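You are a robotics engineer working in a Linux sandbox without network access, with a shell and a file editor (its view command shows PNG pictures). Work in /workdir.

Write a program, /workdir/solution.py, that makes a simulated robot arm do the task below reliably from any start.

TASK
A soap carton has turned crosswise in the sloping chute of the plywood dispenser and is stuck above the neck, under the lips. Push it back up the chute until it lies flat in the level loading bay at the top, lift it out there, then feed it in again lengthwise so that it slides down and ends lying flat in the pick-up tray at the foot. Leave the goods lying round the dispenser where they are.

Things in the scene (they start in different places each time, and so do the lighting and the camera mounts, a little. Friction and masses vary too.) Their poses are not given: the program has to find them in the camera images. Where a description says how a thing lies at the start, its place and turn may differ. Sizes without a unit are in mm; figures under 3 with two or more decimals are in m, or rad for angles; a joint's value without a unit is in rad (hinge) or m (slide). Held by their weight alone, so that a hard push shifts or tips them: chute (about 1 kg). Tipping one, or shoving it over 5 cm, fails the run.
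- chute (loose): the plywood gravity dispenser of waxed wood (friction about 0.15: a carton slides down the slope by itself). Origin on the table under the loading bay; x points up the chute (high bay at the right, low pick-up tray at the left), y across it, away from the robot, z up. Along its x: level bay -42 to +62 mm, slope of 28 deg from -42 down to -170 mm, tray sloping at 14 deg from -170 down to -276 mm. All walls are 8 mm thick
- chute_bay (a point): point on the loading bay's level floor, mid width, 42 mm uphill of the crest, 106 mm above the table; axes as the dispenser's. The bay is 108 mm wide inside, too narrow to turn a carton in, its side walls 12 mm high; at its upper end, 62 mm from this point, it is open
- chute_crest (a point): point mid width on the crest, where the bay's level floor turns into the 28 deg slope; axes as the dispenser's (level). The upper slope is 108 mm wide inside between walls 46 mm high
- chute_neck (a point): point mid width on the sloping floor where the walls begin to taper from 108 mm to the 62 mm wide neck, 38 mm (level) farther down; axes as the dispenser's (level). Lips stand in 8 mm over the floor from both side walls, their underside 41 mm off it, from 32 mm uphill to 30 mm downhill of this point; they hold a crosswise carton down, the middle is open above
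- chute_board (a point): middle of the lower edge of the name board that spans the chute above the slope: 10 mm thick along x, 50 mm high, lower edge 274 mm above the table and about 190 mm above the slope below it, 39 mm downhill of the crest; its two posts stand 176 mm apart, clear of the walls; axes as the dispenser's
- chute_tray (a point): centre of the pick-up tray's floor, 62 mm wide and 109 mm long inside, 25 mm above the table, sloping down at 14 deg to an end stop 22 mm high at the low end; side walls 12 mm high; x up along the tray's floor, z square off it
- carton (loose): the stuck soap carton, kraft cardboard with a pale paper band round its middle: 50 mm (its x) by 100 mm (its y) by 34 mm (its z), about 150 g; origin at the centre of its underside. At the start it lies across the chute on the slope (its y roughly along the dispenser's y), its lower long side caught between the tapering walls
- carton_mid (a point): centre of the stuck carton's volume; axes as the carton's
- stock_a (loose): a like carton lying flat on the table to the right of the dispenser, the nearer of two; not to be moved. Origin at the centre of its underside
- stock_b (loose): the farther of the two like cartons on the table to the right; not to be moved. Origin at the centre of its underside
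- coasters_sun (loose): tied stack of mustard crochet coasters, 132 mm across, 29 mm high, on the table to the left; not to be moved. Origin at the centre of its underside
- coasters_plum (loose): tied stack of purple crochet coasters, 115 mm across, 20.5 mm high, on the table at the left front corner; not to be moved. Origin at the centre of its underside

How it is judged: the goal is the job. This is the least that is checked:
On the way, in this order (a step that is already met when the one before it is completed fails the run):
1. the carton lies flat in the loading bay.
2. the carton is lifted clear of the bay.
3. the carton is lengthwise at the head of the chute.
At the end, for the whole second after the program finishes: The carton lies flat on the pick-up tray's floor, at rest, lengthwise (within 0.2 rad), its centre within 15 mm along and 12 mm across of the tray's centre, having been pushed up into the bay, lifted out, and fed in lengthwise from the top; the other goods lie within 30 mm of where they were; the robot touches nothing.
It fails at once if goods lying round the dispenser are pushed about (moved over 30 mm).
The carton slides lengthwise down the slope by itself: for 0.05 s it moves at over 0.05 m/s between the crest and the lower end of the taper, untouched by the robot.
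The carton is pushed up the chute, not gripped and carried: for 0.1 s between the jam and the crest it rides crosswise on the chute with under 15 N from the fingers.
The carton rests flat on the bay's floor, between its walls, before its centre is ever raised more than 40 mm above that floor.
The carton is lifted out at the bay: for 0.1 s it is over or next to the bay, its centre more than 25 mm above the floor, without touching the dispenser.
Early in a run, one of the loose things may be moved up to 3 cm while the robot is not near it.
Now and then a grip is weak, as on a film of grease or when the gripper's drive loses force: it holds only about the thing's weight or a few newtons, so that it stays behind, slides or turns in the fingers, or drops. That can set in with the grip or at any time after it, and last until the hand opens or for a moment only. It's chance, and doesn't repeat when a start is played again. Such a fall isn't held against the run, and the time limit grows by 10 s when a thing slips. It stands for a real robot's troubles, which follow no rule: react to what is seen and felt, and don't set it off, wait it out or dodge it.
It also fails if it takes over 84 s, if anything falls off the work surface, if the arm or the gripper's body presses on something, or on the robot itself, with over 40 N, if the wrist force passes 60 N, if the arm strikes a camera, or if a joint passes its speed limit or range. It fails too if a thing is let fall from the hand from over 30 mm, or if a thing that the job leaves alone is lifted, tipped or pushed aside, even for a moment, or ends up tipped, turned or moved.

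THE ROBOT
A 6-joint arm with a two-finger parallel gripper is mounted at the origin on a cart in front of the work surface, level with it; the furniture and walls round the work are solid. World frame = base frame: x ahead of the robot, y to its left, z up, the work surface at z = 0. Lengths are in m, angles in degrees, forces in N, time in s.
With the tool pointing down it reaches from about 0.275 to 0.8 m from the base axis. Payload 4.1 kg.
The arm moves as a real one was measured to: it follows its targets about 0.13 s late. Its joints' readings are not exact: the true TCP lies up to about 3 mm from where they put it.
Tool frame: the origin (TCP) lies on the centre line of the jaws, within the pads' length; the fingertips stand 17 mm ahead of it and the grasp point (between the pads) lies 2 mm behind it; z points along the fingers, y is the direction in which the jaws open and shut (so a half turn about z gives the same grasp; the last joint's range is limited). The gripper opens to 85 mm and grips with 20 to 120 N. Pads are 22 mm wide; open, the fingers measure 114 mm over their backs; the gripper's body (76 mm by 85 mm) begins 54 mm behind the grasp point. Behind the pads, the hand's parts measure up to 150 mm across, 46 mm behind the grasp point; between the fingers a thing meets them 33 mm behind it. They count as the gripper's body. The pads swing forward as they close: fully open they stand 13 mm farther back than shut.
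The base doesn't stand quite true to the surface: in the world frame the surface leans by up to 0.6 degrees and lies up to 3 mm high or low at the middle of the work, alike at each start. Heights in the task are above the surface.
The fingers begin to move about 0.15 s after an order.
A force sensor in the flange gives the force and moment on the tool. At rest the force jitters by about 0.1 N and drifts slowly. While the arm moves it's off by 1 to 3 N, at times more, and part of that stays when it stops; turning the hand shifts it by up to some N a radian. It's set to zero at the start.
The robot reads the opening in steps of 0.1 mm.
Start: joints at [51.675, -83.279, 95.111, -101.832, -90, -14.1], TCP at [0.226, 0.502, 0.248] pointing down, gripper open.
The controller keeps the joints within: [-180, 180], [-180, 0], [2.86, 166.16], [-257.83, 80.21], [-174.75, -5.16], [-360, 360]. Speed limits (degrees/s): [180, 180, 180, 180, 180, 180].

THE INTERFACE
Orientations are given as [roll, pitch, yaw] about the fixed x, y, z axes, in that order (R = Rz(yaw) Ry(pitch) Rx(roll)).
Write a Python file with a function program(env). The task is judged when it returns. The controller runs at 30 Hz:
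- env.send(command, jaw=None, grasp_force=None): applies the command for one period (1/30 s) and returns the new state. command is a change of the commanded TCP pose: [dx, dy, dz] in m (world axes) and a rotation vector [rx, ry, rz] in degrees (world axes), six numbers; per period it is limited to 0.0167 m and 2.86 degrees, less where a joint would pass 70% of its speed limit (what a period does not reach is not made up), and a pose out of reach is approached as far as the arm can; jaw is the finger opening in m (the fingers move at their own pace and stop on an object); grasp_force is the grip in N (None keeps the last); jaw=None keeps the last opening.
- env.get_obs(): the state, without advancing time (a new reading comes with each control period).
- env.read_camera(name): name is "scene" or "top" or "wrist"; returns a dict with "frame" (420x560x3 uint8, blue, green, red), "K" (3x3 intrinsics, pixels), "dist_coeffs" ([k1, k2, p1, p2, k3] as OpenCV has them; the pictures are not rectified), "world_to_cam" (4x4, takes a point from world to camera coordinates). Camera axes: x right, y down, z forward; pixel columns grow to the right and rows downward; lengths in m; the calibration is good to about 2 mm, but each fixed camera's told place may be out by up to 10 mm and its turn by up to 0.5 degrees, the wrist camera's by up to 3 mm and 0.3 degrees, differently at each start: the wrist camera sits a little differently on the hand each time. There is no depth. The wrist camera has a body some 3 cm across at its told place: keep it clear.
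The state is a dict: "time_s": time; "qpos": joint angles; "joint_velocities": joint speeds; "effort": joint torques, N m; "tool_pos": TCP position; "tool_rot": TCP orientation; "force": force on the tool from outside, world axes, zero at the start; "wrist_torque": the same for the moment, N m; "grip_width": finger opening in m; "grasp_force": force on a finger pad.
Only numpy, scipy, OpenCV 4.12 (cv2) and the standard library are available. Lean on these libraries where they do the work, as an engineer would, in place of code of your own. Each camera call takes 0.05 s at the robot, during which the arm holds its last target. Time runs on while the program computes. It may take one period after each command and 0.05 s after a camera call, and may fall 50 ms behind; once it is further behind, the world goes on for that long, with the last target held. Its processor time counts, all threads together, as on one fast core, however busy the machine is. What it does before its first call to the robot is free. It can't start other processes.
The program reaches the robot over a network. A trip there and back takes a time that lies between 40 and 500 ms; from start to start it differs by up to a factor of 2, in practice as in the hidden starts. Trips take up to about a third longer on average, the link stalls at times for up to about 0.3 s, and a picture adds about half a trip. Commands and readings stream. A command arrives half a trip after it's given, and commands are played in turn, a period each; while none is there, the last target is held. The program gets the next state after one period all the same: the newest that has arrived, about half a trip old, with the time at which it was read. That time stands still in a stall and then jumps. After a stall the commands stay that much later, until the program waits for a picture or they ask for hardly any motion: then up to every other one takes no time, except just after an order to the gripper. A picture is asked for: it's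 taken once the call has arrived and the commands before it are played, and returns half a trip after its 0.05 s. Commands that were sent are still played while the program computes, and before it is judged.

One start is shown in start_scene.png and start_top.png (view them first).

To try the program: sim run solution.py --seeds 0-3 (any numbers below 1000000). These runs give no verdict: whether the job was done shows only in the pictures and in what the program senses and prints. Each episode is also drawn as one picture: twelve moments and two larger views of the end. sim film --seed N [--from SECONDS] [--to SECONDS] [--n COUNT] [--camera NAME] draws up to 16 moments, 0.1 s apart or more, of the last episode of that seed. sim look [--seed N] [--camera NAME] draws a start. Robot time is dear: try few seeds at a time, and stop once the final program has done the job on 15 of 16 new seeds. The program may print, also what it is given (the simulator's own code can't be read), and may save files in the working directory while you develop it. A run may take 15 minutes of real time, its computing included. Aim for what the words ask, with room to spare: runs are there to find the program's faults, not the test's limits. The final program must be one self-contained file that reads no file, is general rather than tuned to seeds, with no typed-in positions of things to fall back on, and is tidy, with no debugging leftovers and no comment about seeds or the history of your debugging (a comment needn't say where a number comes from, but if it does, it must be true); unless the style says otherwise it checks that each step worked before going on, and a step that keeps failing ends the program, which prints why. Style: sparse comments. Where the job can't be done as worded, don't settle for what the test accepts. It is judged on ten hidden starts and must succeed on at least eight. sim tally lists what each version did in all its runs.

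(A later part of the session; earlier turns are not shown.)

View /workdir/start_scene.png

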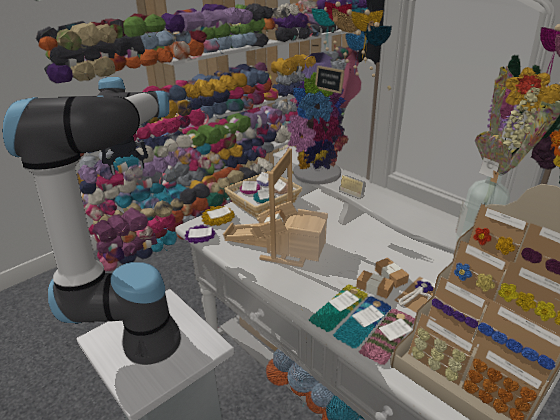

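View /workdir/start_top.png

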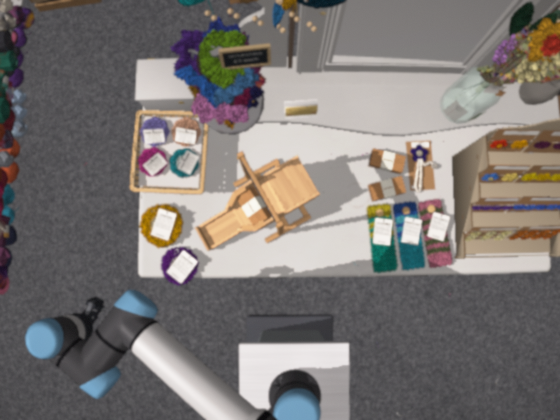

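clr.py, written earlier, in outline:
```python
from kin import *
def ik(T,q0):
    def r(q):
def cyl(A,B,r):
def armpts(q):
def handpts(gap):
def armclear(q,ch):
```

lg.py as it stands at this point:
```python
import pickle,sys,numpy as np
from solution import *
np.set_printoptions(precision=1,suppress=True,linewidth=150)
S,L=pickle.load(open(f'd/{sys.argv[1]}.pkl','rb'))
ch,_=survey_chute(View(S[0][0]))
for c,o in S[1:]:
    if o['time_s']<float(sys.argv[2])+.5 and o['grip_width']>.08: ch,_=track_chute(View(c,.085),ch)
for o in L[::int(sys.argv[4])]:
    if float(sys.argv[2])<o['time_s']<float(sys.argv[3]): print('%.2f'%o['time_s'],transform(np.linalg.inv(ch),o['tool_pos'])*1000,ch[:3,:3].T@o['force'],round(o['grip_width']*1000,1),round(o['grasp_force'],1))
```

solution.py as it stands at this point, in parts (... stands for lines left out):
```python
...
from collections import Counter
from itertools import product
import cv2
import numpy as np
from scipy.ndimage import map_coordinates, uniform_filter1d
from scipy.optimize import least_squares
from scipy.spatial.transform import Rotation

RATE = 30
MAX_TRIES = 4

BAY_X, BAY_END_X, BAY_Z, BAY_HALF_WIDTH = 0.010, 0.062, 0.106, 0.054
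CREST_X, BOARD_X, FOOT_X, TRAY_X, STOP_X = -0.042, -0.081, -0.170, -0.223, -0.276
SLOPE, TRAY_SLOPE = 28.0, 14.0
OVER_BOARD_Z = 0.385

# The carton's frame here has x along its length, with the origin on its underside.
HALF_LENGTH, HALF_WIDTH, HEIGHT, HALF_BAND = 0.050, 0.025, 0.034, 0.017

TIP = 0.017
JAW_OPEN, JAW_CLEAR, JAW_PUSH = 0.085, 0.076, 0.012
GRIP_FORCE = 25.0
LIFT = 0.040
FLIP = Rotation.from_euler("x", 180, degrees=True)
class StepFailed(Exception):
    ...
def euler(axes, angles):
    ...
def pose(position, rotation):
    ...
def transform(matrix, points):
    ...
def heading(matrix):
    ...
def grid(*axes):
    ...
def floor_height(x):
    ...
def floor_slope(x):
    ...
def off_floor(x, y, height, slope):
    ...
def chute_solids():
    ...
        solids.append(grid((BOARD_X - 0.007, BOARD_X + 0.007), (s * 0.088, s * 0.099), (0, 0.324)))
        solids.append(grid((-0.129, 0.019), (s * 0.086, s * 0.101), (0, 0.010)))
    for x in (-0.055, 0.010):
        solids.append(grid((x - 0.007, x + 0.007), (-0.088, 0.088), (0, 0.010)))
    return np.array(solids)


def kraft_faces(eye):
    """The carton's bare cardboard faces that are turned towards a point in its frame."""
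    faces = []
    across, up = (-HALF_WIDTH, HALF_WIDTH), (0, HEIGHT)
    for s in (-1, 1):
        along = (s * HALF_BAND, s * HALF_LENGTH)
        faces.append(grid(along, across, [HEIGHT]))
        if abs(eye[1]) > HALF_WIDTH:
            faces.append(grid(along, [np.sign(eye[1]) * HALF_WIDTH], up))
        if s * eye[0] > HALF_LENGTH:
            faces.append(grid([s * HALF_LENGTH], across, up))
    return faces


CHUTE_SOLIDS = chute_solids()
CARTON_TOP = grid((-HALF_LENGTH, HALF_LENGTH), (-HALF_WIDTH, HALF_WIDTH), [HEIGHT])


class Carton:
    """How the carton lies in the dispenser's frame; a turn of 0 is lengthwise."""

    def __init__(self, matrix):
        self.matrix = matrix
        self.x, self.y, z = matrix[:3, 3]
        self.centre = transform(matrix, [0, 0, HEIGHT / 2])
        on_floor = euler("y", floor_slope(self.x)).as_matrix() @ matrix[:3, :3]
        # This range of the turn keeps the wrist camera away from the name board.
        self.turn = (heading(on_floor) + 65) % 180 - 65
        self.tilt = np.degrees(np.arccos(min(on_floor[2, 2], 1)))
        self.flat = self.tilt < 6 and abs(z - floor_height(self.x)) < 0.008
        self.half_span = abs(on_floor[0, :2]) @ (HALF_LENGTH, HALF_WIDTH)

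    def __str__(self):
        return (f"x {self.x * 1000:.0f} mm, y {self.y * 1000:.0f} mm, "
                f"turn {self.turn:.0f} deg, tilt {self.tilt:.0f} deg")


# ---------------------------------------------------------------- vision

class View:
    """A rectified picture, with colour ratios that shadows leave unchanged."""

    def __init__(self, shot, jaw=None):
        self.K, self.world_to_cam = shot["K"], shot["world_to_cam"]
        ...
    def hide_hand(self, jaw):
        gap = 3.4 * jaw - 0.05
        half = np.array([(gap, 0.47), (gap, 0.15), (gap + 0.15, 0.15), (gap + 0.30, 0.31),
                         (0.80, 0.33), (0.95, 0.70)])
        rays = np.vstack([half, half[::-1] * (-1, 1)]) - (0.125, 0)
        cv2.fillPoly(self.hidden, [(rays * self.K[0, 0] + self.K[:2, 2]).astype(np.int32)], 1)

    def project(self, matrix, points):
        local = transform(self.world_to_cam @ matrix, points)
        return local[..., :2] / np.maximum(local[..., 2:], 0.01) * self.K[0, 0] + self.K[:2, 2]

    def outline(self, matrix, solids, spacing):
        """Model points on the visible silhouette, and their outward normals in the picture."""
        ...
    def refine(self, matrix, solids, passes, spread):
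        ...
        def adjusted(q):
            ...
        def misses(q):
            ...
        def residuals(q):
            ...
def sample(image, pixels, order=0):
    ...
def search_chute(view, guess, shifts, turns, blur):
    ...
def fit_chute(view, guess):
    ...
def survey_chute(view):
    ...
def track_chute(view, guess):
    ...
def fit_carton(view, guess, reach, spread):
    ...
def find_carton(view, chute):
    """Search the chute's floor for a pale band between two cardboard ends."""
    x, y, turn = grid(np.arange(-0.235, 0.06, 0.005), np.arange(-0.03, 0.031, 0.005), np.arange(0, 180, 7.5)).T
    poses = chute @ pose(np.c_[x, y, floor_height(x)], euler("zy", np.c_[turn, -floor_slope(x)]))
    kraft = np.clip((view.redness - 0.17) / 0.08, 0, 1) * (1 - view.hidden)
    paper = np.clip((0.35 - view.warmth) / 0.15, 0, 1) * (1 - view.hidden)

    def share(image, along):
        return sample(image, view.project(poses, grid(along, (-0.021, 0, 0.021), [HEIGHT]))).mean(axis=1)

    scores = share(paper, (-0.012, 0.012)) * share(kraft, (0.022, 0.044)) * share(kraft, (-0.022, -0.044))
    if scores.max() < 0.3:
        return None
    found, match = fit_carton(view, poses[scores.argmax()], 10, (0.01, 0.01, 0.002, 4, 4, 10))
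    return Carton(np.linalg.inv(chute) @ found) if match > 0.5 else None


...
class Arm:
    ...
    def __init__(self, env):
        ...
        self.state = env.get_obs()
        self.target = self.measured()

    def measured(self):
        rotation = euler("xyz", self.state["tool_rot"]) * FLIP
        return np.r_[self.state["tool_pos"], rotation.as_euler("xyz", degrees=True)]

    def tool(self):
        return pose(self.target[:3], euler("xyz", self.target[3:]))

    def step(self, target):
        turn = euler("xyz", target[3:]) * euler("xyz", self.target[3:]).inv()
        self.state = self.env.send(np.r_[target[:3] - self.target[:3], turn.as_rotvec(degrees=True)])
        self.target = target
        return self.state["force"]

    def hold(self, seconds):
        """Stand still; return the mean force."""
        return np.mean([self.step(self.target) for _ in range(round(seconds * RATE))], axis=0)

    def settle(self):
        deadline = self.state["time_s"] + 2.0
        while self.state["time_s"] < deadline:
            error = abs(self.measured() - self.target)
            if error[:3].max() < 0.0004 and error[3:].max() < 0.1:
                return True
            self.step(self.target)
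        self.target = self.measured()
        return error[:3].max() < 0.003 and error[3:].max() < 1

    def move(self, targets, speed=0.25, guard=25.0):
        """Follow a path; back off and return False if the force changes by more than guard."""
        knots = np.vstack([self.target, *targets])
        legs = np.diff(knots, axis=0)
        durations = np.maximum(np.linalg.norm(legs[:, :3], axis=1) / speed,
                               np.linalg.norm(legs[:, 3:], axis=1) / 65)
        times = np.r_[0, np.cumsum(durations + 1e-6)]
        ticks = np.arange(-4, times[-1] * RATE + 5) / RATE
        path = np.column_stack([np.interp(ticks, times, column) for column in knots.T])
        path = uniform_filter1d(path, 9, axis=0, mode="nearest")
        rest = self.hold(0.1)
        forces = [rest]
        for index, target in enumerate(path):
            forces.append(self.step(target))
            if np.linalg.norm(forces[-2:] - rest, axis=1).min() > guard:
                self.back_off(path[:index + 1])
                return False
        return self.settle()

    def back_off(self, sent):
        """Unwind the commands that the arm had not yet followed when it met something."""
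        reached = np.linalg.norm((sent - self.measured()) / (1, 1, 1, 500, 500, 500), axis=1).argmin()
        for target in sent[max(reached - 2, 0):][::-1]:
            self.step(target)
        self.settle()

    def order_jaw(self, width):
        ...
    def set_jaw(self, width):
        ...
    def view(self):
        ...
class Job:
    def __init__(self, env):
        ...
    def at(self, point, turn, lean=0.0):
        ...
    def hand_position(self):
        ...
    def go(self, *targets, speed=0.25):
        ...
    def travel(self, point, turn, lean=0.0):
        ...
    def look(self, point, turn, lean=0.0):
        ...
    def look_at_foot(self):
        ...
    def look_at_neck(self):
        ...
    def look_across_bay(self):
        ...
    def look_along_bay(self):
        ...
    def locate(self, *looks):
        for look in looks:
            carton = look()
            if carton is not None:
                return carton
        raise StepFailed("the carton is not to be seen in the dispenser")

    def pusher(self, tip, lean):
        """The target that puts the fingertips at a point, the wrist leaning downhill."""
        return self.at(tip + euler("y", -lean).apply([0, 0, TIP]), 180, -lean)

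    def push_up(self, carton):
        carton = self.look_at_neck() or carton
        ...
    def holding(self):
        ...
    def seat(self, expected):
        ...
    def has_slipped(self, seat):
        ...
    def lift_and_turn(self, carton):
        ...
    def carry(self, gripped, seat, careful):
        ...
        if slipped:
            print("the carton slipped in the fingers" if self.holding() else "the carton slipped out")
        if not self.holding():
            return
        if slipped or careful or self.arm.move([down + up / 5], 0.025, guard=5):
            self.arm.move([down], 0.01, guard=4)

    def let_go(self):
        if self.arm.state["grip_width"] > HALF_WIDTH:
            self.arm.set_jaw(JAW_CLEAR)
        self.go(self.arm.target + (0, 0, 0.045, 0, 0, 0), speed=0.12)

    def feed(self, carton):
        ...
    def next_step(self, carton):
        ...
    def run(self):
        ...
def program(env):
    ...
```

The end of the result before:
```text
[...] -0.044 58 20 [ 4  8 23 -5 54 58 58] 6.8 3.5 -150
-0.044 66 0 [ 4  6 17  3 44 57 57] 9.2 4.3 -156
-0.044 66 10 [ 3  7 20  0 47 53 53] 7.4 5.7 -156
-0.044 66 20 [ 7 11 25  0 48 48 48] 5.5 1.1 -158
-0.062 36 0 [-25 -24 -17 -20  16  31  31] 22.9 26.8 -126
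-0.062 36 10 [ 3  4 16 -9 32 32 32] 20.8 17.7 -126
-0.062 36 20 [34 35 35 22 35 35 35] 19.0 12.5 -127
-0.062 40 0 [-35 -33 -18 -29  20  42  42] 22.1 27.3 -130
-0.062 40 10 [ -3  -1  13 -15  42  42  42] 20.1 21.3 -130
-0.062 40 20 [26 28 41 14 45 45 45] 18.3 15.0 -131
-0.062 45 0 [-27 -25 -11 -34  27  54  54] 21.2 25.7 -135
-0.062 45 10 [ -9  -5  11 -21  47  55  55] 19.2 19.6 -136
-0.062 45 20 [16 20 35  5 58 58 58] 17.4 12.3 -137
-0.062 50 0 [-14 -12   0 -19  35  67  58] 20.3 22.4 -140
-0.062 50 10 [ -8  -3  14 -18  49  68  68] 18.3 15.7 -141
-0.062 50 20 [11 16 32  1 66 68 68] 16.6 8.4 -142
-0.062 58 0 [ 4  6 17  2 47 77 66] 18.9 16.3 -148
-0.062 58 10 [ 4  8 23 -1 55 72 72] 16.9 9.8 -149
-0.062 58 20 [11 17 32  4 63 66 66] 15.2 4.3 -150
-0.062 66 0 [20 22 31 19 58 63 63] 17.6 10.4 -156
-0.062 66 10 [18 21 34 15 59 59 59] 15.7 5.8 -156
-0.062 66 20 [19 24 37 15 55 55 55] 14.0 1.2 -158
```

```bash
cd /workdir; cat > path.py <<'E'
import clr
from clr import *
clr.CH=[pose([x,y,0],euler('z',h)) for x,y,h in[(.48,-.05,-78),(.56,-.05,-78),(.62,.03,-78),(.66,-.1,-78),(.64,-.1,-53)]]
def run(wp,gap):
    K=[]
    for x,y,h,sl,lean,side in wp:
        R=euler('zyxy',[180,sl-lean,side,-sl]);K.append(np.r_[off_floor(x/1e3,y/1e3,h/1e3,sl)+R.apply([0,0,TIP]),(euler('z',-65)*R).as_euler('xyz',degrees=True)])
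    print(wp,gap);o=[]
    for a,b in zip(K,K[1:]):
        for k in np.linspace(a,b,4)[int(a is not K[0]):]:
            R=euler('z',65)*euler('xyz',k[3:]);c=clear(k[:3]-R.apply([0,0,TIP]),R,gap);o.append((c[0].min(),c[1],c[2]))
    print(np.array(o).T.round())
run([(-147,0,21,28,45,0),(-105,2,22,28,48,8),(-60,4,22,28,42,20),(-42,4,18,0,40,18)],10)
run([(-147,0,21,28,45,0),(-105,2,22,28,50,10),(-70,4,22,28,42,20),(-42,4,18,0,40,18)],10)
run([(-147,0,21,28,45,0),(-115,2,22,28,45,12),(-70,4,22,28,38,18),(-42,4,18,0,41,18)],10)
run([(-147,0,21,28,42,5),(-115,3,22,28,38,15),(-70,4,22,28,36,17),(-42,4,18,0,41,18)],10)
run([(-147,0,21,28,30,10),(-115,3,22,28,28,14),(-70,4,22,28,33,16),(-42,4,18,0,41,18)],10)
E
python3 path.py
```

```text
Traceback (most recent call last):
  File "/workdir/path.py", line 13, in <module>
    run([(-147,0,21,28,45,0),(-105,2,22,28,48,8),(-60,4,22,28,42,20),(-42,4,18,0,40,18)],10)
    ~~~^^^^^^^^^^^^^^^^^^^^^^^^^^^^^^^^^^^^^^^^^^^^^^^^^^^^^^^^^^^^^^^^^^^^^^^^^^^^^^^^^^^^^
  File "/workdir/path.py", line 7, in run
    R=euler('zyxy',[180,sl-lean,side,-sl]);K.append(np.r_[off_floor(x/1e3,y/1e3,h/1e3,sl)+R.apply([0,0,TIP]),(euler('z',-65)*R).as_euler('xyz',degrees=True)])
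  File "/workdir/solution.py", line 40, in euler
    return Rotation.from_euler(axes, angles, degrees=True)
           ~~~~~~~~~~~~~~~~~~~^^^^^^^^^^^^^^^^^^^^^^^^^^^^
  File "scipy/spatial/transform/_rotation.pyx", line 1413, in scipy.spatial.transform._rotation.Rotation.from_euler
ValueError: Expected axis specification to be a non-empty string of upto 3 characters, got zyxy
```

```bash
cd /workdir; sed -i "s/euler('zyxy',\[180,sl-lean,side,-sl\])/euler('y',-sl)*euler('zyx',[180,sl-lean,side])/" path.py; python3 path.py
```

```text
[(-147, 0, 21, 28, 45, 0), (-105, 2, 22, 28, 48, 8), (-60, 4, 22, 28, 42, 20), (-42, 4, 18, 0, 40, 18)] 10
[[55. 43. 33. 24. 14. 18. 34. 29. 24. 18.]
 [11. 11. 17. 16. 16. 15. 15. 14. 12. 10.]
 [ 9.  7.  4.  7.  8.  5.  8.  9.  8.  7.]]
[(-147, 0, 21, 28, 45, 0), (-105, 2, 22, 28, 50, 10), (-70, 4, 22, 28, 42, 20), (-42, 4, 18, 0, 40, 18)] 10
[[55. 45. 36. 30. 20. 21. 32. 27. 23. 18.]
 [11. 11. 16. 16. 15. 15. 15. 14. 12. 10.]
 [ 9.  7.  2.  5.  6.  4.  2.  9. 10.  7.]]
[(-147, 0, 21, 28, 45, 0), (-115, 2, 22, 28, 45, 12), (-70, 4, 22, 28, 38, 18), (-42, 4, 18, 0, 41, 18)] 10
[[55. 42. 32. 28. 18. 19. 29. 26. 21. 17.]
 [11. 10. 14. 16. 16. 16. 16. 14. 12. 10.]
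 [ 9.  7.  4.  3.  6.  6.  5. 11. 10.  8.]]
[(-147, 0, 21, 28, 42, 5), (-115, 3, 22, 28, 38, 15), (-70, 4, 22, 28, 36, 17), (-42, 4, 18, 0, 41, 18)] 10
[[43. 29. 21. 21. 19. 22. 28. 25. 21. 17.]
 [ 9.  9. 14. 17. 17. 17. 17. 15. 12. 10.]
 [ 6.  5.  4.  4.  7.  7.  7. 12. 10.  8.]]
[(-147, 0, 21, 28, 30, 10), (-115, 3, 22, 28, 28, 14), (-70, 4, 22, 28, 33, 16), (-42, 4, 18, 0, 41, 18)] 10
[[11.  8. 10. 15. 19. 23. 27. 25. 21. 17.]
 [ 7.  8. 15. 19. 18. 18. 18. 15. 13. 10.]
 [ 4.  5.  7.  9. 10.  9. 10. 13. 10.  8.]]
```

```bash
cd /workdir; sed -i '/^run(/d' path.py; cat >> path.py <<'E'
run([(-147,0,22,28,45,0),(-125,0,23,28,45,0),(-90,0,24,28,56,0),(-60,0,24,28,64,0),(-47,0,24,0,67,0)],12)
run([(-147,0,22,28,45,0),(-125,0,23,28,46,0),(-60,0,24,28,66,0),(-42,0,21,0,68,0)],12)
run([(-147,0,22,28,45,0),(-125,0,23,28,46,0),(-60,0,24,28,66,0),(-42,0,21,0,71,0)],12)
run([(-147,0,22,28,45,0),(-125,0,23,28,46,0),(-60,0,24,28,66,0),(-54,0,27,0,69,0)],12)
run([(-147,0,22,28,45,0),(-125,0,23,28,48,0),(-42,0,23,28,70,0)],12)
E
python3 path.py
```

```text
[(-147, 0, 22, 28, 45, 0), (-125, 0, 23, 28, 45, 0), (-90, 0, 24, 28, 56, 0), (-60, 0, 24, 28, 64, 0), (-47, 0, 24, 0, 67, 0)] 12
[[55. 49. 42. 35. 36. 36. 35. 32. 29. 25. 19. 14.  8.]
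 [10.  9. 10. 14. 19. 19. 19. 18. 18. 18. 16. 15. 14.]
 [ 8.  8.  7.  8.  8. 12. 13. 13. 12. 11. 10. 10.  7.]]
[(-147, 0, 22, 28, 45, 0), (-125, 0, 23, 28, 46, 0), (-60, 0, 24, 28, 66, 0), (-42, 0, 21, 0, 68, 0)] 12
[[55. 50. 44. 38. 38. 35. 29. 21. 13.  5.]
 [10.  9. 10. 13. 18. 18. 17. 15. 13. 12.]
 [ 8.  8.  7.  8. 11. 12. 10.  8.  6.  3.]]
[(-147, 0, 22, 28, 45, 0), (-125, 0, 23, 28, 46, 0), (-60, 0, 24, 28, 66, 0), (-42, 0, 21, 0, 71, 0)] 12
[[55. 50. 44. 38. 38. 35. 29. 23. 17. 10.]
 [10.  9. 10. 13. 18. 18. 17. 15. 13. 11.]
 [ 8.  8.  7.  8. 11. 12. 10.  8.  4.  2.]]
[(-147, 0, 22, 28, 45, 0), (-125, 0, 23, 28, 46, 0), (-60, 0, 24, 28, 66, 0), (-54, 0, 27, 0, 69, 0)] 12
[[55. 50. 44. 38. 38. 35. 29. 25. 22. 18.]
 [10.  9. 10. 13. 18. 18. 17. 17. 17. 17.]
 [ 8.  8.  7.  8. 11. 12. 10.  9.  9.  8.]]
[(-147, 0, 22, 28, 45, 0), (-125, 0, 23, 28, 48, 0), (-42, 0, 23, 28, 70, 0)] 12
[[55. 52. 48. 45. 39. 31. 19.]
 [10.  9. 10. 13. 18. 16. 16.]
 [ 8.  8.  7.  7. 11. 10.  6.]]
```

```bash
cd /workdir; python3 - <<'E'
s=open('solution.py').read()
def rep(a,b):
    global s
    assert s.count(a)==1,a
    s=s.replace(a,b)
def between(a,b,new):
    global s
    i=s.index(a);j=s.index(b,i);s=s[:i]+new+s[j:]
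rep('''def kraft_faces(eye):''','''def trim_solids():
    """The end stop and the lips, whose darker wood looks like the carton's cardboard."""
    stop = grid((STOP_X + 0.002, STOP_X - 0.016), (-0.042, 0.042), (0.012, HEIGHT))
    solids = [[off_floor(*corner, TRAY_SLOPE) for corner in stop]]
    rim = [(-0.088, 0.054), (-0.120, 0.054), (-0.150, 0.036)]
    for ends, s in product(zip(rim, rim[1:]), (-1, 1)):
        solids.append([off_floor(x, s * (w + t), h, SLOPE)
                       for (x, w), t, h in product(ends, (-0.009, 0.009), (0.041, 0.048))])
    return np.array(solids)


def kraft_faces(eye):''')
rep('CHUTE_SOLIDS = chute_solids()\n','CHUTE_SOLIDS, TRIM_SOLIDS = chute_solids(), trim_solids()\n')
rep('''    def project(self''','''    def hide(self, matrix, solids):
        for solid in solids:
            cv2.fillConvexPoly(self.hidden, cv2.convexHull(self.project(matrix, solid).astype(np.int32)), 1)

    def project(self''')
rep('''    found, match = fit_carton(view, poses''','''    view.hide(chute, TRIM_SOLIDS)
    found, match = fit_carton(view, poses''')
between('    def settle(self)','    def move(self','''    def settle(self):
        deadline = self.state["time_s"] + 1.5
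        while True:
            self.step(self.target)
            error = self.distance(self.target)
            if error < 0.001 or self.state["time_s"] > deadline:
                return error < 0.004

''')
rep('''    def tool(self):''','''    def distance(self, targets):
        """How far the tool is from targets, a degree counting as 2 mm."""
        return np.linalg.norm((targets - self.measured()) / (1, 1, 1, 500, 500, 500), axis=-1)

    def tool(self):''')
rep("np.linalg.norm((sent - self.measured()) / (1, 1, 1, 500, 500, 500), axis=1).argmin()","self.distance(sent).argmin()")
between('    def pusher(self','    def let_go','''    def pusher(self, x, height, lean):
        """The target that puts the fingertips over the slope, the wrist leaning downhill."""
        tip = off_floor(x, 0, height, SLOPE)
        return self.at(tip + euler("y", -lean).apply([0, 0, TIP]), 180, -lean)

    def push_up(self, carton):
        carton = self.look_at_neck() or carton
        start_x = carton.x - (carton.half_span + 0.020) * np.cos(np.radians(SLOPE))
        above = self.pusher(start_x, 0.070, 45)
        self.arm.order_jaw(JAW_PUSH)
        self.go(above)
        self.arm.set_jaw(JAW_PUSH)
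        if not self.arm.move([self.pusher(start_x, 0.022, 45)], 0.04, guard=6):
            self.go(above)
            return self.locate(self.look_at_foot)

        # Leaning back keeps the hand under the name board and the forearm short of its post.
        self.arm.move([self.pusher(CREST_X, 0.023, 69)], 0.04, guard=8)
        x, _, z = self.hand_position()
        self.go(np.r_[transform(self.chute, [-0.21, 0, z + 0.06]), self.arm.target[3:]], speed=0.2)
        if x < BOARD_X - 0.02:
            return self.locate(self.look_at_foot, self.look_across_bay)
        return self.locate(self.look_across_bay, self.look_at_foot)

    def holding(self):
        return abs(self.arm.state["grip_width"] - 2 * HALF_WIDTH) < 0.006

    def seat(self, view, expected):
        """The carton's pose in the hand as the camera sees it, or None if it is not there."""
        tool = self.arm.tool()
        found, match = fit_carton(view, tool @ expected, 20, (0.01, 0.005, 0.01, 1, 10, 2))
        return np.linalg.inv(tool) @ found if match > 0.5 and self.holding() else None

    def has_slipped(self, view, seat):
        now = self.seat(view, seat)
        return now is None or abs(transform(now, CARTON_TOP) - transform(seat, CARTON_TOP)).max() > 0.004

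    def straddle(self, carton):
        """Bring the open fingers round the carton; return its pose in the world, or None."""
        x, y, z = carton.centre - (0, 0, HEIGHT / 2)
        finger_reach = abs(y) + abs(carton.matrix[1, :2]) @ (0.011, 0.042)
        grasp_z = max(z, BAY_Z) + (0.024 if finger_reach < BAY_HALF_WIDTH else 0.030)
        # Close to the crest the wrist has to lean away from the name board.
        lean = np.degrees(max(-0.005 - x, 0) / 0.15)
        self.arm.order_jaw(JAW_CLEAR)
        self.travel((x, y, grasp_z) + euler("y", lean).apply([0, 0, 0.040]), carton.turn, lean)
        path = [self.at((x, y, grasp_z), carton.turn, lean)]
        if x < 0 and abs(carton.turn - 90) < 20:
            # The downhill finger pushes it the rest of the way into the bay.
            x, slack = 0.003, JAW_CLEAR / 2 - HALF_WIDTH
            path += [self.at((end, y, grasp_z), carton.turn) for end in (x + slack, x)]
        if not self.arm.move(path, 0.04, guard=7):
            return None
        return self.chute @ pose([x, y, max(z, BAY_Z)], euler("z", carton.turn))

    def lift_and_turn(self, carton):
        gripped = self.straddle(carton)
        if gripped is not None:
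            self.arm.set_jaw(0.0)
            seat = self.seat(self.arm.view(), np.linalg.inv(self.arm.tool()) @ gripped)
            if seat is not None:
                self.carry(gripped, seat, careful=not carton.flat)
        self.let_go()
        looks = [self.look_along_bay, self.look_across_bay]
        if self.arm.target[5] - heading(self.chute) > 45:
            looks.reverse()
        return self.locate(*looks, self.look_at_foot)

    def carry(self, gripped, seat, careful):
        """Lift the carton out and lay it lengthwise; put it back if it slips on the way up."""
        up = np.array([0, 0, LIFT, 0, 0, 0])
        laid = self.chute @ pose([BAY_X - 0.005, 0, BAY_Z + 0.0015], Rotation.identity())
        tool = laid @ np.linalg.inv(gripped) @ self.arm.tool()
        down = self.arm.target
        self.go(down + up, speed=0.06)
        slipped = self.has_slipped(self.arm.view(), seat)
        if not slipped:
            down = np.r_[tool[:3, 3], Rotation.from_matrix(tool[:3, :3]).as_euler("xyz", degrees=True)]
            self.go(down + up, speed=0.06)
            view = self.arm.view()
            slipped = self.has_slipped(view, seat)
            chute, match = fit_chute(view, self.chute)
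            if match > 0.7:
                off_centre = (np.linalg.inv(chute) @ self.arm.tool() @ seat)[1, 3]
                down[:2] -= np.clip(off_centre, -0.008, 0.008) * chute[:2, 1]
        if not self.holding():
            print("the carton slipped out of the fingers")
            return
        if slipped:
            print("the carton slipped in the fingers")
        if slipped or careful or self.arm.move([down + up / 5], 0.03, guard=5):
            self.arm.move([down], 0.01, guard=4)

''')
open('solution.py','w').write(s)
E
cat > replay.py <<'E'
import sys
from clr import *
for k in sys.argv[1:]:
    S,L=pickle.load(open(f'd/{k}.pkl','rb'))
    ch,_=survey_chute(View(S[0][0]));C=[]
    for c,o in S[1:]:
        if o['grip_width']>.08: ch,m=track_chute(View(c,.085),ch);C.append((o['time_s'],ch))
    A=[]
    for o in L[::4]:
        ch=([c for t,c in C if t<o['time_s']] or [C[0][1]])[-1]
        T=np.linalg.inv(ch)@pose(o['tool_pos'],euler('xyz',o['tool_rot']))
        H=handpts(12);H=H[H[:,2]<-.005]
        A.append((o['time_s'],armclear(o['qpos'],ch),tree.query(transform(T,H))[0].min()*1000 if o['grip_width']<.013 else 99))
    A=np.array(A);print(k,'arm',A[A[:,1].argmin(),:2].round(1),'hand',A[A[:,2].argmin(),::2].round(1))
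E
cat > refit.py <<'E'
import sys,pickle
from solution import *
for k in sys.argv[1:]:
    S,L=pickle.load(open(f'd/{k}.pkl','rb'))
    ch,_=survey_chute(View(S[0][0]))
    for c,o in S[1:]:
        v=View(c,o['grip_width'])
        if o['grip_width']>.08: ch,m=track_chute(v,ch);print(k,round(m,2),find_carton(v,ch))
        else: c2,m=fit_chute(v,ch);print('  held',round(m,2),(c2[:3,3]*1000).round(1),round(heading(c2),1))
E
python3 refit.py 04e55653; python3 replay.py 04e55653; cat solution.py tail.py > dev.py; sim run dev.py --seeds 21
```

```text
04e55653 0.98 x -106 mm, y -0 mm, turn 92 deg, tilt 4 deg
04e55653 0.93 x -105 mm, y 0 mm, turn 91 deg, tilt 7 deg
04e55653 0.96 x -7 mm, y -2 mm, turn 82 deg, tilt 1 deg
  held 0.86 [ 4.985e+02 -5.080e+01 -2.000e-01] -65.2
  held 0.94 [ 4.981e+02 -5.080e+01 -2.000e-01] -65.2
  held 0.98 [ 4.96e+02 -4.41e+01 -3.00e-01] -64.8
04e55653 0.96 x 11 mm, y -3 mm, turn -0 deg, tilt 1 deg
04e55653 0.97 x -231 mm, y -1 mm, turn -0 deg, tilt 6 deg
04e55653 arm [ 11.9 -25.4] hand [8.9 5.5]
seed 21: ran (43.13 s, 1.02 s of it while the program computed)
  peaks (forces smoothed over 0.04 s; joint_speed as a share of its limit): {'wrist_N': 4.15, 'joint_speed': 0.4}
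  printed:
        [0.8] survey_chute [618.6 -61.6   0. ] -75.5 m=0.93
        [3.7] track_chute [ 6.119e+02 -6.880e+01  1.000e-01] -74.8 m=0.88
        [3.8] fit_carton [582.3  36.   71.1] 7.9 m=1.00
    push_up: carton at x -109 mm, y -1 mm, turn 83 deg, tilt 8 deg
        [5.1] track_chute [ 6.113e+02 -6.900e+01  6.000e-01] -74.8 m=0.87
        [5.2] fit_carton [583.2  33.9  77.4] 8.9 m=0.97
        [16.8] track_chute [608.3 -70.3  -1.4] -74.9 m=0.95
        [16.9] fit_carton [604.6 -45.3 104.2] 15.5 m=0.92
    lift_and_turn: carton at x -25 mm, y 3 mm, turn 90 deg, tilt 3 deg
        [21.6] fit_carton [609.5 -73.  105.8] 14.6 m=0.97
        [23.0] fit_carton [611.3 -73.8 146. ] 16.0 m=1.00
        [25.1] fit_carton [607.1 -74.1 147.8] -74.0 m=1.00
        [30.4] track_chute [ 6.052e+02 -6.620e+01 -3.000e-01] -74.6 m=0.95
        [30.5] fit_carton [605.9 -74.1 102.8] -74.8 m=0.97
    feed: carton at x 8 mm, y -1 mm, turn -0 deg, tilt 1 deg
        [41.7] track_chute [611.5 -67.1   1. ] -74.9 m=0.90
        [41.8] fit_carton [552.5 152.6  24.8] -75.4 m=1.00
    stopped: the carton has not settled in the tray: x -227 mm, y 0 mm, turn -0 deg, tilt 7 deg
    rec 04a4370f
seed 21 drawn, picture: /workdir/pics/film_4_21.png
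1 run
```

```bash
cd /workdir; python3 replay.py 04a4370f; python3 lg.py 04a4370f 7 12 5; cat > ov.py <<'E'
import sys,pickle
from solution import *
ims=[]
for k in sys.argv[1:]:
    S,L=pickle.load(open(f'd/{k}.pkl','rb'))
    ch,_=survey_chute(View(S[0][0]))
    for c,o in S[1:]:
        if o['grip_width']<.08: continue
        v=View(c,o['grip_width']);ch,m=track_chute(v,ch);k=find_carton(v,ch)
        f=cv2.undistort(c['frame'],c['K'],c['dist_coeffs'])
        if k is None: ims.append(cv2.resize(f,(400,400)));continue
        T=ch@k.matrix;F=kraft_faces(np.linalg.inv(v.world_to_cam@T)[:3,3])
        U=np.array([v.project(T,x) for x in F]);c0=U.mean((0,1));s=300/np.ptp(U.reshape(-1,2),axis=0).max()
        im=cv2.warpAffine(f,np.c_[np.eye(2)*s,200-c0*s],(400,400),flags=cv2.INTER_CUBIC)
        for u in U: cv2.polylines(im,[cv2.convexHull(((u-c0)*s+200).astype('i4'))],True,(255,0,0))
        cv2.putText(im,str(k),(2,12),0,.42,(0,0,255));ims.append(im)
while len(ims)%5: ims.append(ims[0]*0)
cv2.imwrite('m.png',np.vstack([np.hstack(ims[i:i+5]) for i in range(0,len(ims),5)]))
E
python3 ov.py 04e55653 04a4370f
```

View /workdir/m.png

```text
04a4370f arm [21.  21.6] hand [9.3 3.2]
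7.14 [-187.6    0.   106.3] [ 0.3  1.5 -0.7] 12.0 0.0
7.31 [-184.4    0.   100.4] [ 1.2  1.  -1. ] 12.0 0.0
7.47 [-181.3    0.    94.5] [ 0.7  0.2 -0.2] 12.0 0.0
7.64 [-178.2    0.    88.6] [0.4 0.3 0.9] 12.0 0.0
7.81 [-175.2   -0.    83.1] [-0.3  0.1  0.3] 12.0 0.0
7.97 [-173.6   -0.    80. ] [ 0.4  0.4 -0.6] 12.0 0.0
8.14 [-173.3   -0.    79.5] [ 0.8 -0.2  0.2] 12.0 0.0
8.31 [-173.1    0.    79.6] [ 0.8 -0.3 -0.3] 12.0 0.0
8.47 [-170.8    0.    80.8] [ 1.2 -0.5  0.2] 12.0 0.0
8.64 [-165.8    0.    83.3] [ 1.   0.3 -1.6] 12.0 0.0
8.81 [-159.9    0.    86.3] [ 1.  -0.6 -0.3] 12.0 0.0
8.97 [-154.    -0.    89.2] [-1.   0.  -0.6] 12.0 0.5
9.14 [-148.1   -0.    92.2] [-1.5  0.4 -0.9] 12.0 0.5
9.31 [-142.1   -0.    95.2] [ 0.5  0.3 -0.5] 12.0 0.5
9.47 [-136.2   -0.    98.2] [0.2 0.7 0.2] 12.0 0.5
9.64 [-130.2   -0.   101.2] [-0.3  0.8 -1. ] 12.0 0.5
9.81 [-124.3   -0.   104.2] [-0.5 -0.3 -1.8] 12.0 0.5
9.97 [-118.3    0.   107.2] [ 0.9  0.7 -2. ] 12.0 0.5
10.14 [-112.4    0.   110.2] [ 1.1 -0.1 -0.3] 12.0 0.5
10.31 [-106.4    0.   113.3] [ 0.3  0.9 -0.9] 12.0 0.5
10.47 [-100.5    0.   116.3] [ 0.  -0.5 -0. ] 12.0 0.6
10.64 [-94.6   0.1 119.4] [-1.4  0.5  1.3] 12.0 0.7
10.81 [-88.6   0.1 122.5] [-0.8 -0.4  2.3] 12.0 0.6
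10.97 [-82.6   0.1 125.4] [ 0.1 -0.7  0.4] 12.0 0.1
11.14 [-76.6   0.1 128.3] [ 0.8  0.1 -0.5] 12.0 0.2
11.31 [-71.4   0.  130.9] [ 1.2  0.9 -0.9] 12.0 0.2
11.47 [-69.   -0.  132.1] [ 1.3  0.2 -0. ] 12.0 0.2
11.64 [-68.7  -0.  132.3] [0.7 0.4 0.1] 12.0 0.2
11.81 [-70.7  -0.1 133.1] [3.  0.7 0.6] 12.0 0.0
11.97 [-85.5   0.  139.3] [ 2.6 -0.5  0.1] 12.0 0.0
```

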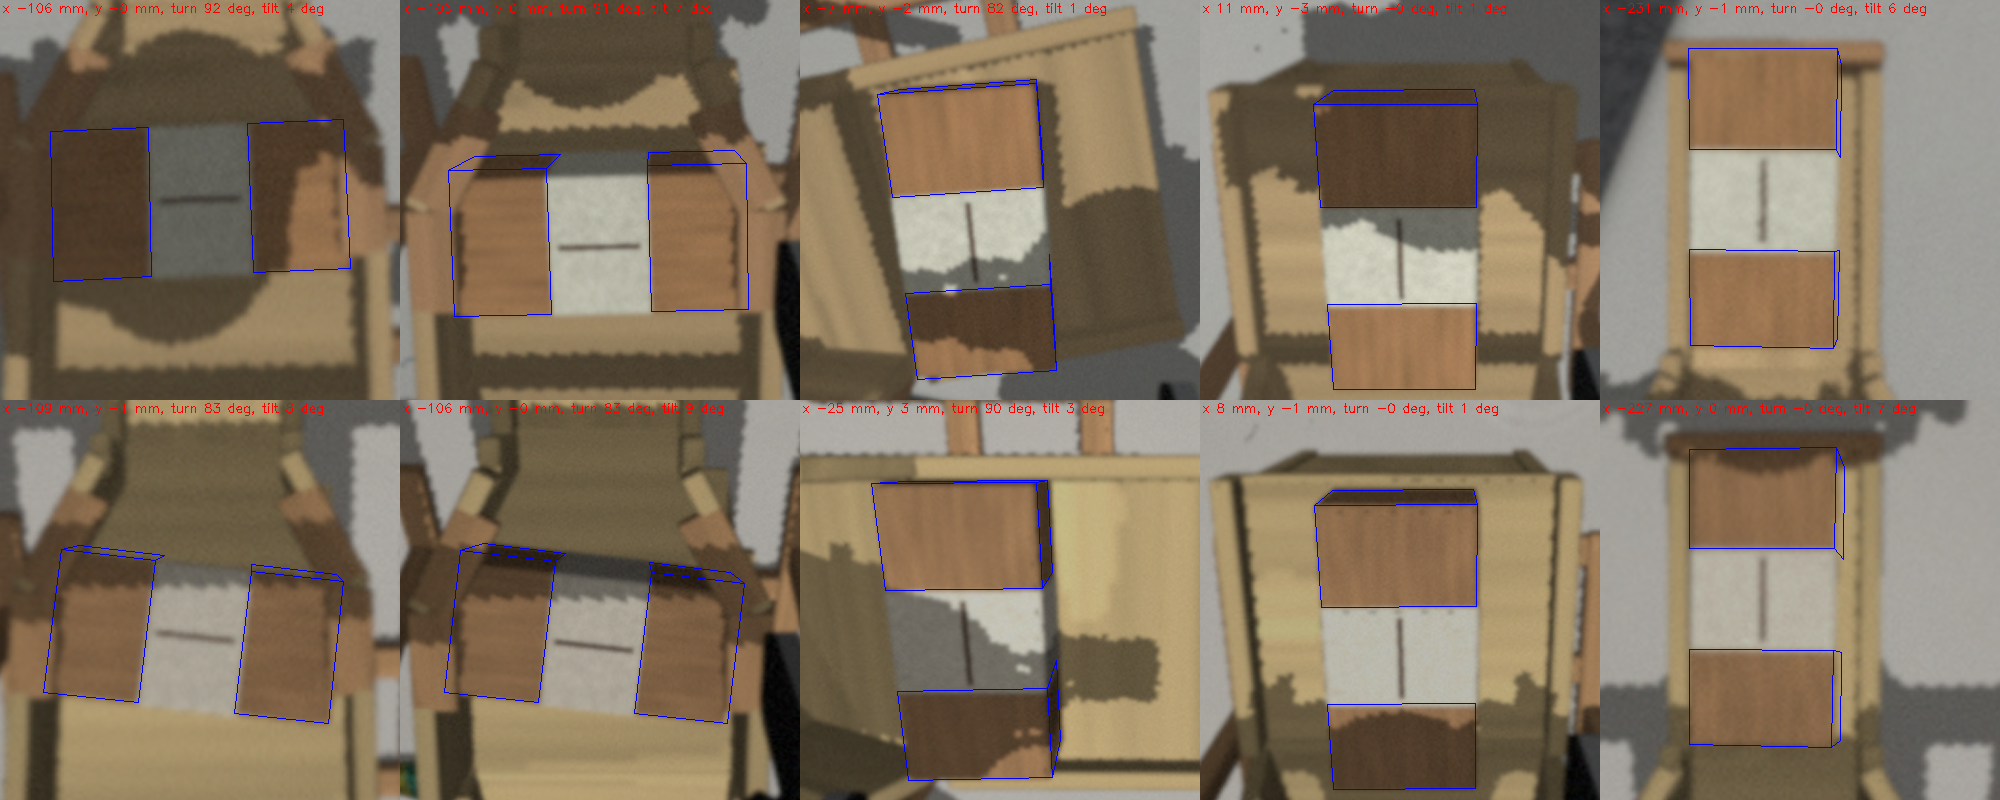

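```bash
cd /workdir; cat > ed.py <<'E'
s=open('solution.py').read()
def rep(a,b):
    global s
    assert s.count(a)==1,a
    s=s.replace(a,b)
def between(a,b,new):
    global s
    i=s.index(a);j=s.index(b,i);s=s[:i]+new+s[j:]
def save(): open('solution.py','w').write(s)
E
python3 - <<'E'
from ed import *
between('        self.centre = transform','# ---------------------------------------------------------------- vision','''        on_floor = euler("y", floor_slope(self.x)).as_matrix() @ matrix[:3, :3]
        # This range of the turn keeps the wrist camera away from the name board.
        self.turn = (heading(on_floor) + 65) % 180 - 65
        self.half_span, half_breadth = abs(on_floor[:2, :2]) @ (HALF_LENGTH, HALF_WIDTH)
        # Tilt hardly shows from above: flat means between the walls and at the floor's height.
        room = TRAY_HALF_WIDTH if self.x < FOOT_X else BAY_HALF_WIDTH
        self.flat = abs(self.y) + half_breadth < room + 0.003 and abs(z - floor_height(self.x)) < 0.008

    def __str__(self):
        return f"x {self.x * 1000:.0f} mm, y {self.y * 1000:.0f} mm, turn {self.turn:.0f} deg"


''')
rep('SLOPE, TRAY_SLOPE = 28.0, 14.0\n','SLOPE, TRAY_SLOPE, TRAY_HALF_WIDTH = 28.0, 14.0, 0.031\n')
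rep('(0.01, 0.01, 0.002, 4, 4, 10)','(0.01, 0.01, 0.003, 0.7, 0.7, 10)')
rep('x, y, z = carton.centre - (0, 0, HEIGHT / 2)','x, y = carton.x, carton.y')
rep('grasp_z = max(z, BAY_Z) + (0.024 if finger_reach','grasp_z = BAY_Z + (0.024 if carton.flat and finger_reach')
rep('[x, y, max(z, BAY_Z)]','[x, y, BAY_Z]')
rep('0.070, 45)','0.070, 42)');rep('0.022, 45)','0.022, 42)')
rep('''        # Leaning back keeps the hand under the name board and the forearm short of its post.
        self.arm.move([self.pusher(CREST_X, 0.023, 69)], 0.04, guard=8)''','''        # Past the taper the hand leans back, to stay under the name board and keep the forearm off its post.
        past_taper = self.pusher(max(start_x, TAPER_X), 0.023, 45)
        self.arm.move([past_taper, self.pusher(CREST_X, 0.023, 69)], 0.04, guard=8)''')
rep('CREST_X, BOARD_X, FOOT_X, TRAY_X, STOP_X = -0.042, -0.081, -0.170','CREST_X, BOARD_X, TAPER_X, FOOT_X, TRAY_X, STOP_X = -0.042, -0.081, -0.120, -0.170')
import ed; ed.s=ed.s.replace('(-0.120, ','(TAPER_X, ')
save()
E
python3 refit.py 04e55653 04a4370f; cat solution.py tail.py > dev.py; sim run dev.py --seeds 1-5 | tee out.txt;  python3 replay.py $(awk '/ rec /{print $2}' out.txt)
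```

```text
04e55653 0.98 x -104 mm, y 0 mm, turn 92 deg
04e55653 0.93 x -106 mm, y 0 mm, turn 91 deg
04e55653 0.96 x -7 mm, y -2 mm, turn 82 deg
  held 0.86 [ 4.985e+02 -5.080e+01 -2.000e-01] -65.2
  held 0.94 [ 4.981e+02 -5.080e+01 -2.000e-01] -65.2
  held 0.98 [ 4.96e+02 -4.41e+01 -3.00e-01] -64.8
04e55653 0.96 x 11 mm, y -3 mm, turn -0 deg
04e55653 0.97 x -229 mm, y -10 mm, turn -0 deg
04a4370f 0.88 x -104 mm, y -0 mm, turn 83 deg
04a4370f 0.87 x -108 mm, y 0 mm, turn 83 deg
04a4370f 0.95 x -24 mm, y 3 mm, turn 90 deg
  held 0.82 [608.1 -69.4   1.1] -75.3
  held 0.83 [608.3 -70.   -1.3] -75.1
  held 0.92 [ 6.05e+02 -6.62e+01  2.00e-01] -74.5
04a4370f 0.95 x 8 mm, y -1 mm, turn -0 deg
04a4370f 0.9 x -226 mm, y -3 mm, turn -0 deg
seed 1: ran (44.95 s, 1.05 s of it while the program computed)
  peaks (forces smoothed over 0.04 s; joint_speed as a share of its limit): {'wrist_N': 3.84, 'joint_speed': 0.49}
  printed:
        [0.8] survey_chute [577.3 -46.   -0.9] -55.9 m=0.99
        [3.7] track_chute [ 5.871e+02 -5.960e+01  5.000e-01] -55.2 m=0.98
        [3.8] fit_carton [527.6  26.2  73.7] 34.2 m=1.00
    push_up: carton at x -104 mm, y 0 mm, turn 89 deg
        [5.3] track_chute [587.  -59.2   0.9] -55.1 m=0.89
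        [5.3] fit_carton [527.1  27.4  74.7] 34.4 m=0.93
        [17.1] track_chute [582.4 -57.8  -1.1] -55.2 m=0.99
        [17.2] fit_carton [569.8 -38.9 103.3] 35.3 m=0.97
    lift_and_turn: carton at x -22 mm, y 0 mm, turn 91 deg
        [21.1] move True guard 7 peak 4.4
        [22.2] fit_carton [584.4 -59.7 106.5] 36.0 m=1.00
        [23.8] fit_carton [584.8 -59.9 146.3] 36.5 m=0.98
        [26.1] fit_carton [585.1 -61.7 147.4] -54.3 m=1.00
        [31.7] track_chute [582.6 -52.5  -0.6] -54.6 m=0.94
        [31.7] fit_carton [588.  -59.3 103.3] -54.9 m=1.00
    feed: carton at x 8 mm, y 1 mm, turn -0 deg
        [43.5] track_chute [585.8 -57.    1. ] -55.1 m=0.96
        [43.6] fit_carton [454.  128.9  21.2] -55.8 m=0.97
    done: the carton lies in the tray at x -228 mm, y -2 mm, turn -1 deg
    rec 04a96f1c
seed 2: ran (43.71 s, 1.04 s of it while the program computed)
  peaks (forces smoothed over 0.04 s; joint_speed as a share of its limit): {'wrist_N': 4.13, 'joint_speed': 0.43}
  printed:
        [0.8] survey_chute [575.6 -58.5   0.9] -75.3 m=0.96
        [3.6] track_chute [ 5.708e+02 -6.250e+01 -5.000e-01] -75.0 m=0.93
        [3.6] fit_carton [543.5  38.   71.1] 10.2 m=0.95
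    push_up: carton at x -104 mm, y -0 mm, turn 85 deg
        [5.0] track_chute [ 5.707e+02 -6.270e+01  5.000e-01] -74.9 m=0.82
        [5.0] fit_carton [542.7  42.   75. ] 9.8 m=0.81
        [16.7] track_chute [563.9 -62.4  -2.5] -75.1 m=0.97
        [16.7] fit_carton [560.3 -40.8 102.8] 15.1 m=0.89
    lift_and_turn: carton at x -21 mm, y 2 mm, turn 90 deg
        [21.7] fit_carton [566.  -66.6 105.1] 15.3 m=1.00
        [23.1] fit_carton [566.4 -67.1 144.2] 16.0 m=1.00
        [25.3] fit_carton [562.3 -66.9 146.3] -74.1 m=0.97
        [30.7] track_chute [562.6 -54.1  -1.9] -74.7 m=0.95
        [30.7] fit_carton [565.8 -66.3 102. ] -75.1 m=0.98
    feed: carton at x 13 mm, y 0 mm, turn -0 deg
        [42.3] track_chute [570.6 -61.6   0. ] -75.0 m=0.96
        [42.4] fit_carton [501.5 155.8  25. ] -75.1 m=0.69
    stopped: the carton has not settled in the tray: x -228 mm, y -10 mm, turn -0 deg
    rec 04d4343c
seed 3: ran (46.88 s, 1.21 s of it while the program computed)
  peaks (forces smoothed over 0.04 s; joint_speed as a share of its limit): {'wrist_N': 4.18, 'joint_speed': 0.49}
  printed:
        [0.9] survey_chute [ 5.471e+02 -3.410e+01  4.000e-01] -64.0 m=0.96
        [3.5] track_chute [ 5.493e+02 -2.470e+01  5.000e-01] -63.7 m=0.98
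        [3.6] fit_carton [502.7  70.7  77.7] 23.2 m=0.84
    push_up: carton at x -106 mm, y 1 mm, turn 87 deg
        [4.9] track_chute [549.3 -24.5   0.9] -63.7 m=0.92
        [5.0] fit_carton [501.6  73.8  76.6] 23.6 m=0.78
        [16.7] track_chute [546.3 -25.1  -0.7] -63.6 m=0.99
        [16.8] fit_carton [537.5  -3.9 106.4] 26.7 m=0.78
    lift_and_turn: carton at x -23 mm, y 2 mm, turn 90 deg
        [21.6] fit_carton [549.4 -29.2 107.1] 27.3 m=0.73
        [23.0] fit_carton [549.7 -29.4 147. ] 27.6 m=0.70
        [25.2] fit_carton [546.1 -30.4 148.9] -63.1 m=0.61
        [30.5] track_chute [ 5.44e+02 -2.08e+01  5.00e-01] -63.6 m=0.84
        [30.6] fit_carton [547.9 -29.1 104.9] -63.5 m=0.73
    feed: carton at x 9 mm, y 0 mm, turn 0 deg
        [42.0] track_chute [549.2 -24.5   0.7] -63.7 m=0.97
        [45.5] track_chute [546.3 -25.   -0.8] -63.6 m=0.99
    stopped: the carton is not to be seen in the dispenser
    rec 04d06389
seed 4: ran (43.74 s, 1.02 s of it while the program computed)
  peaks (forces smoothed over 0.04 s; joint_speed as a share of its limit): {'wrist_N': 4.92, 'joint_speed': 0.47}
  printed:
        [0.8] survey_chute [499.3 -54.6  -1.6] -76.0 m=0.96
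        [3.4] track_chute [512.1 -58.2  -1.6] -75.0 m=0.91
        [3.5] fit_carton [484.7  43.6  71.7] 12.5 m=0.93
    push_up: carton at x -105 mm, y 0 mm, turn 87 deg
        [5.1] track_chute [511.9 -59.6  -2.4] -75.0 m=0.88
        [5.1] fit_carton [484.4  45.7  72.7] 12.7 m=0.81
        [16.8] track_chute [508.1 -58.4  -4.5] -74.9 m=0.97
        [16.9] fit_carton [503.2 -36.7 100.3] 15.5 m=0.83
    lift_and_turn: carton at x -22 mm, y 1 mm, turn 90 deg
        [21.6] fit_carton [510.  -62.6 102.9] 16.2 m=0.98
        [23.0] fit_carton [510.4 -63.1 142.9] 16.7 m=0.97
        [25.2] fit_carton [506.8 -63.6 144.4] -73.5 m=0.98
        [30.6] track_chute [506.3 -53.7  -2.8] -75.0 m=0.82
        [30.6] fit_carton [508.4 -63.  100. ] -74.7 m=0.90
    feed: carton at x 9 mm, y -0 mm, turn 0 deg
        [42.3] track_chute [511.9 -57.1  -1.6] -75.0 m=0.91
        [42.4] fit_carton [452.5 162.5  17.5] -74.9 m=0.93
    done: the carton lies in the tray at x -227 mm, y -0 mm, turn 0 deg
    rec 04e8631f
seed 5: ran (58.68 s, 1.12 s of it while the program computed)
  peaks (forces smoothed over 0.04 s; joint_speed as a share of its limit): {'wrist_N': 3.98, 'joint_speed': 0.46}
  printed:
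        [0.8] survey_chute [572.8 -94.1  -1.4] -71.1 m=0.92
        [3.8] track_chute [ 5.779e+02 -9.090e+01 -4.000e-01] -70.5 m=0.88
        [3.9] fit_carton [542.3   9.1  72.9] 15.5 m=0.80
    push_up: carton at x -106 mm, y -0 mm, turn 85 deg
        [5.3] track_chute [577.6 -91.8  -1.6] -70.6 m=0.85
        [5.4] fit_carton [542.1   9.5  72.5] 15.4 m=0.74
        [11.7] move True guard 8 peak 5.3
        [17.3] track_chute [576.7 -93.6  -3. ] -70.5 m=0.97
        [17.4] fit_carton [569.6 -69.5 103.9] 19.1 m=0.64
    lift_and_turn: carton at x -25 mm, y 2 mm, turn 90 deg
        [22.4] fit_carton [579.8 -96.3 106.7] 18.9 m=0.54
        [23.9] fit_carton [577.7 -97.5 144.2] 18.8 m=0.59
    the carton slipped in the fingers
        [31.0] track_chute [576.9 -93.5  -2.8] -70.5 m=0.97
        [31.1] fit_carton [580.4 -97.5 107.2] 19.1 m=0.57
    lift_and_turn: carton at x 5 mm, y 2 mm, turn 90 deg
        [34.7] fit_carton [580.9 -98.8 106.9] 19.2 m=0.57
        [36.2] fit_carton [578.9 -99.9 144.4] 19.2 m=0.70
        [38.4] fit_carton [574.7 -96.6 145.7] -69.4 m=0.63
    the carton slipped in the fingers
        [45.5] track_chute [571.8 -90.6  -1.5] -70.6 m=0.83
        [45.6] fit_carton [572.8 -97.3 102. ] -70.5 m=0.75
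    feed: carton at x 6 mm, y -1 mm, turn 0 deg
        [57.3] track_chute [ 5.773e+02 -8.890e+01 -1.000e-01] -70.4 m=0.89
        [57.3] fit_carton [512.3 131.   23.6] -69.9 m=0.65
    stopped: the carton has not settled in the tray: x -229 mm, y 12 mm, turn 1 deg
    rec 04c15377
seed 1 drawn, picture: /workdir/pics/film_9_1.png
seed 2 drawn, picture: /workdir/pics/film_9_2.png
seed 3 drawn, picture: /workdir/pics/film_9_3.png
seed 4 drawn, picture: /workdir/pics/film_9_4.png
seed 5 drawn, picture: /workdir/pics/film_9_5.png
5 run
04a96f1c arm [21.5 21.8] hand [11.7  6.8]
04d4343c arm [21.1 21.2] hand [11.4  6.8]
04d06389 arm [20.4 20.1] hand [11.4  6.8]
04e8631f arm [21.  20.7] hand [11.5  6.8]
04c15377 arm [29.  20.5] hand [11.9  6.8]
```

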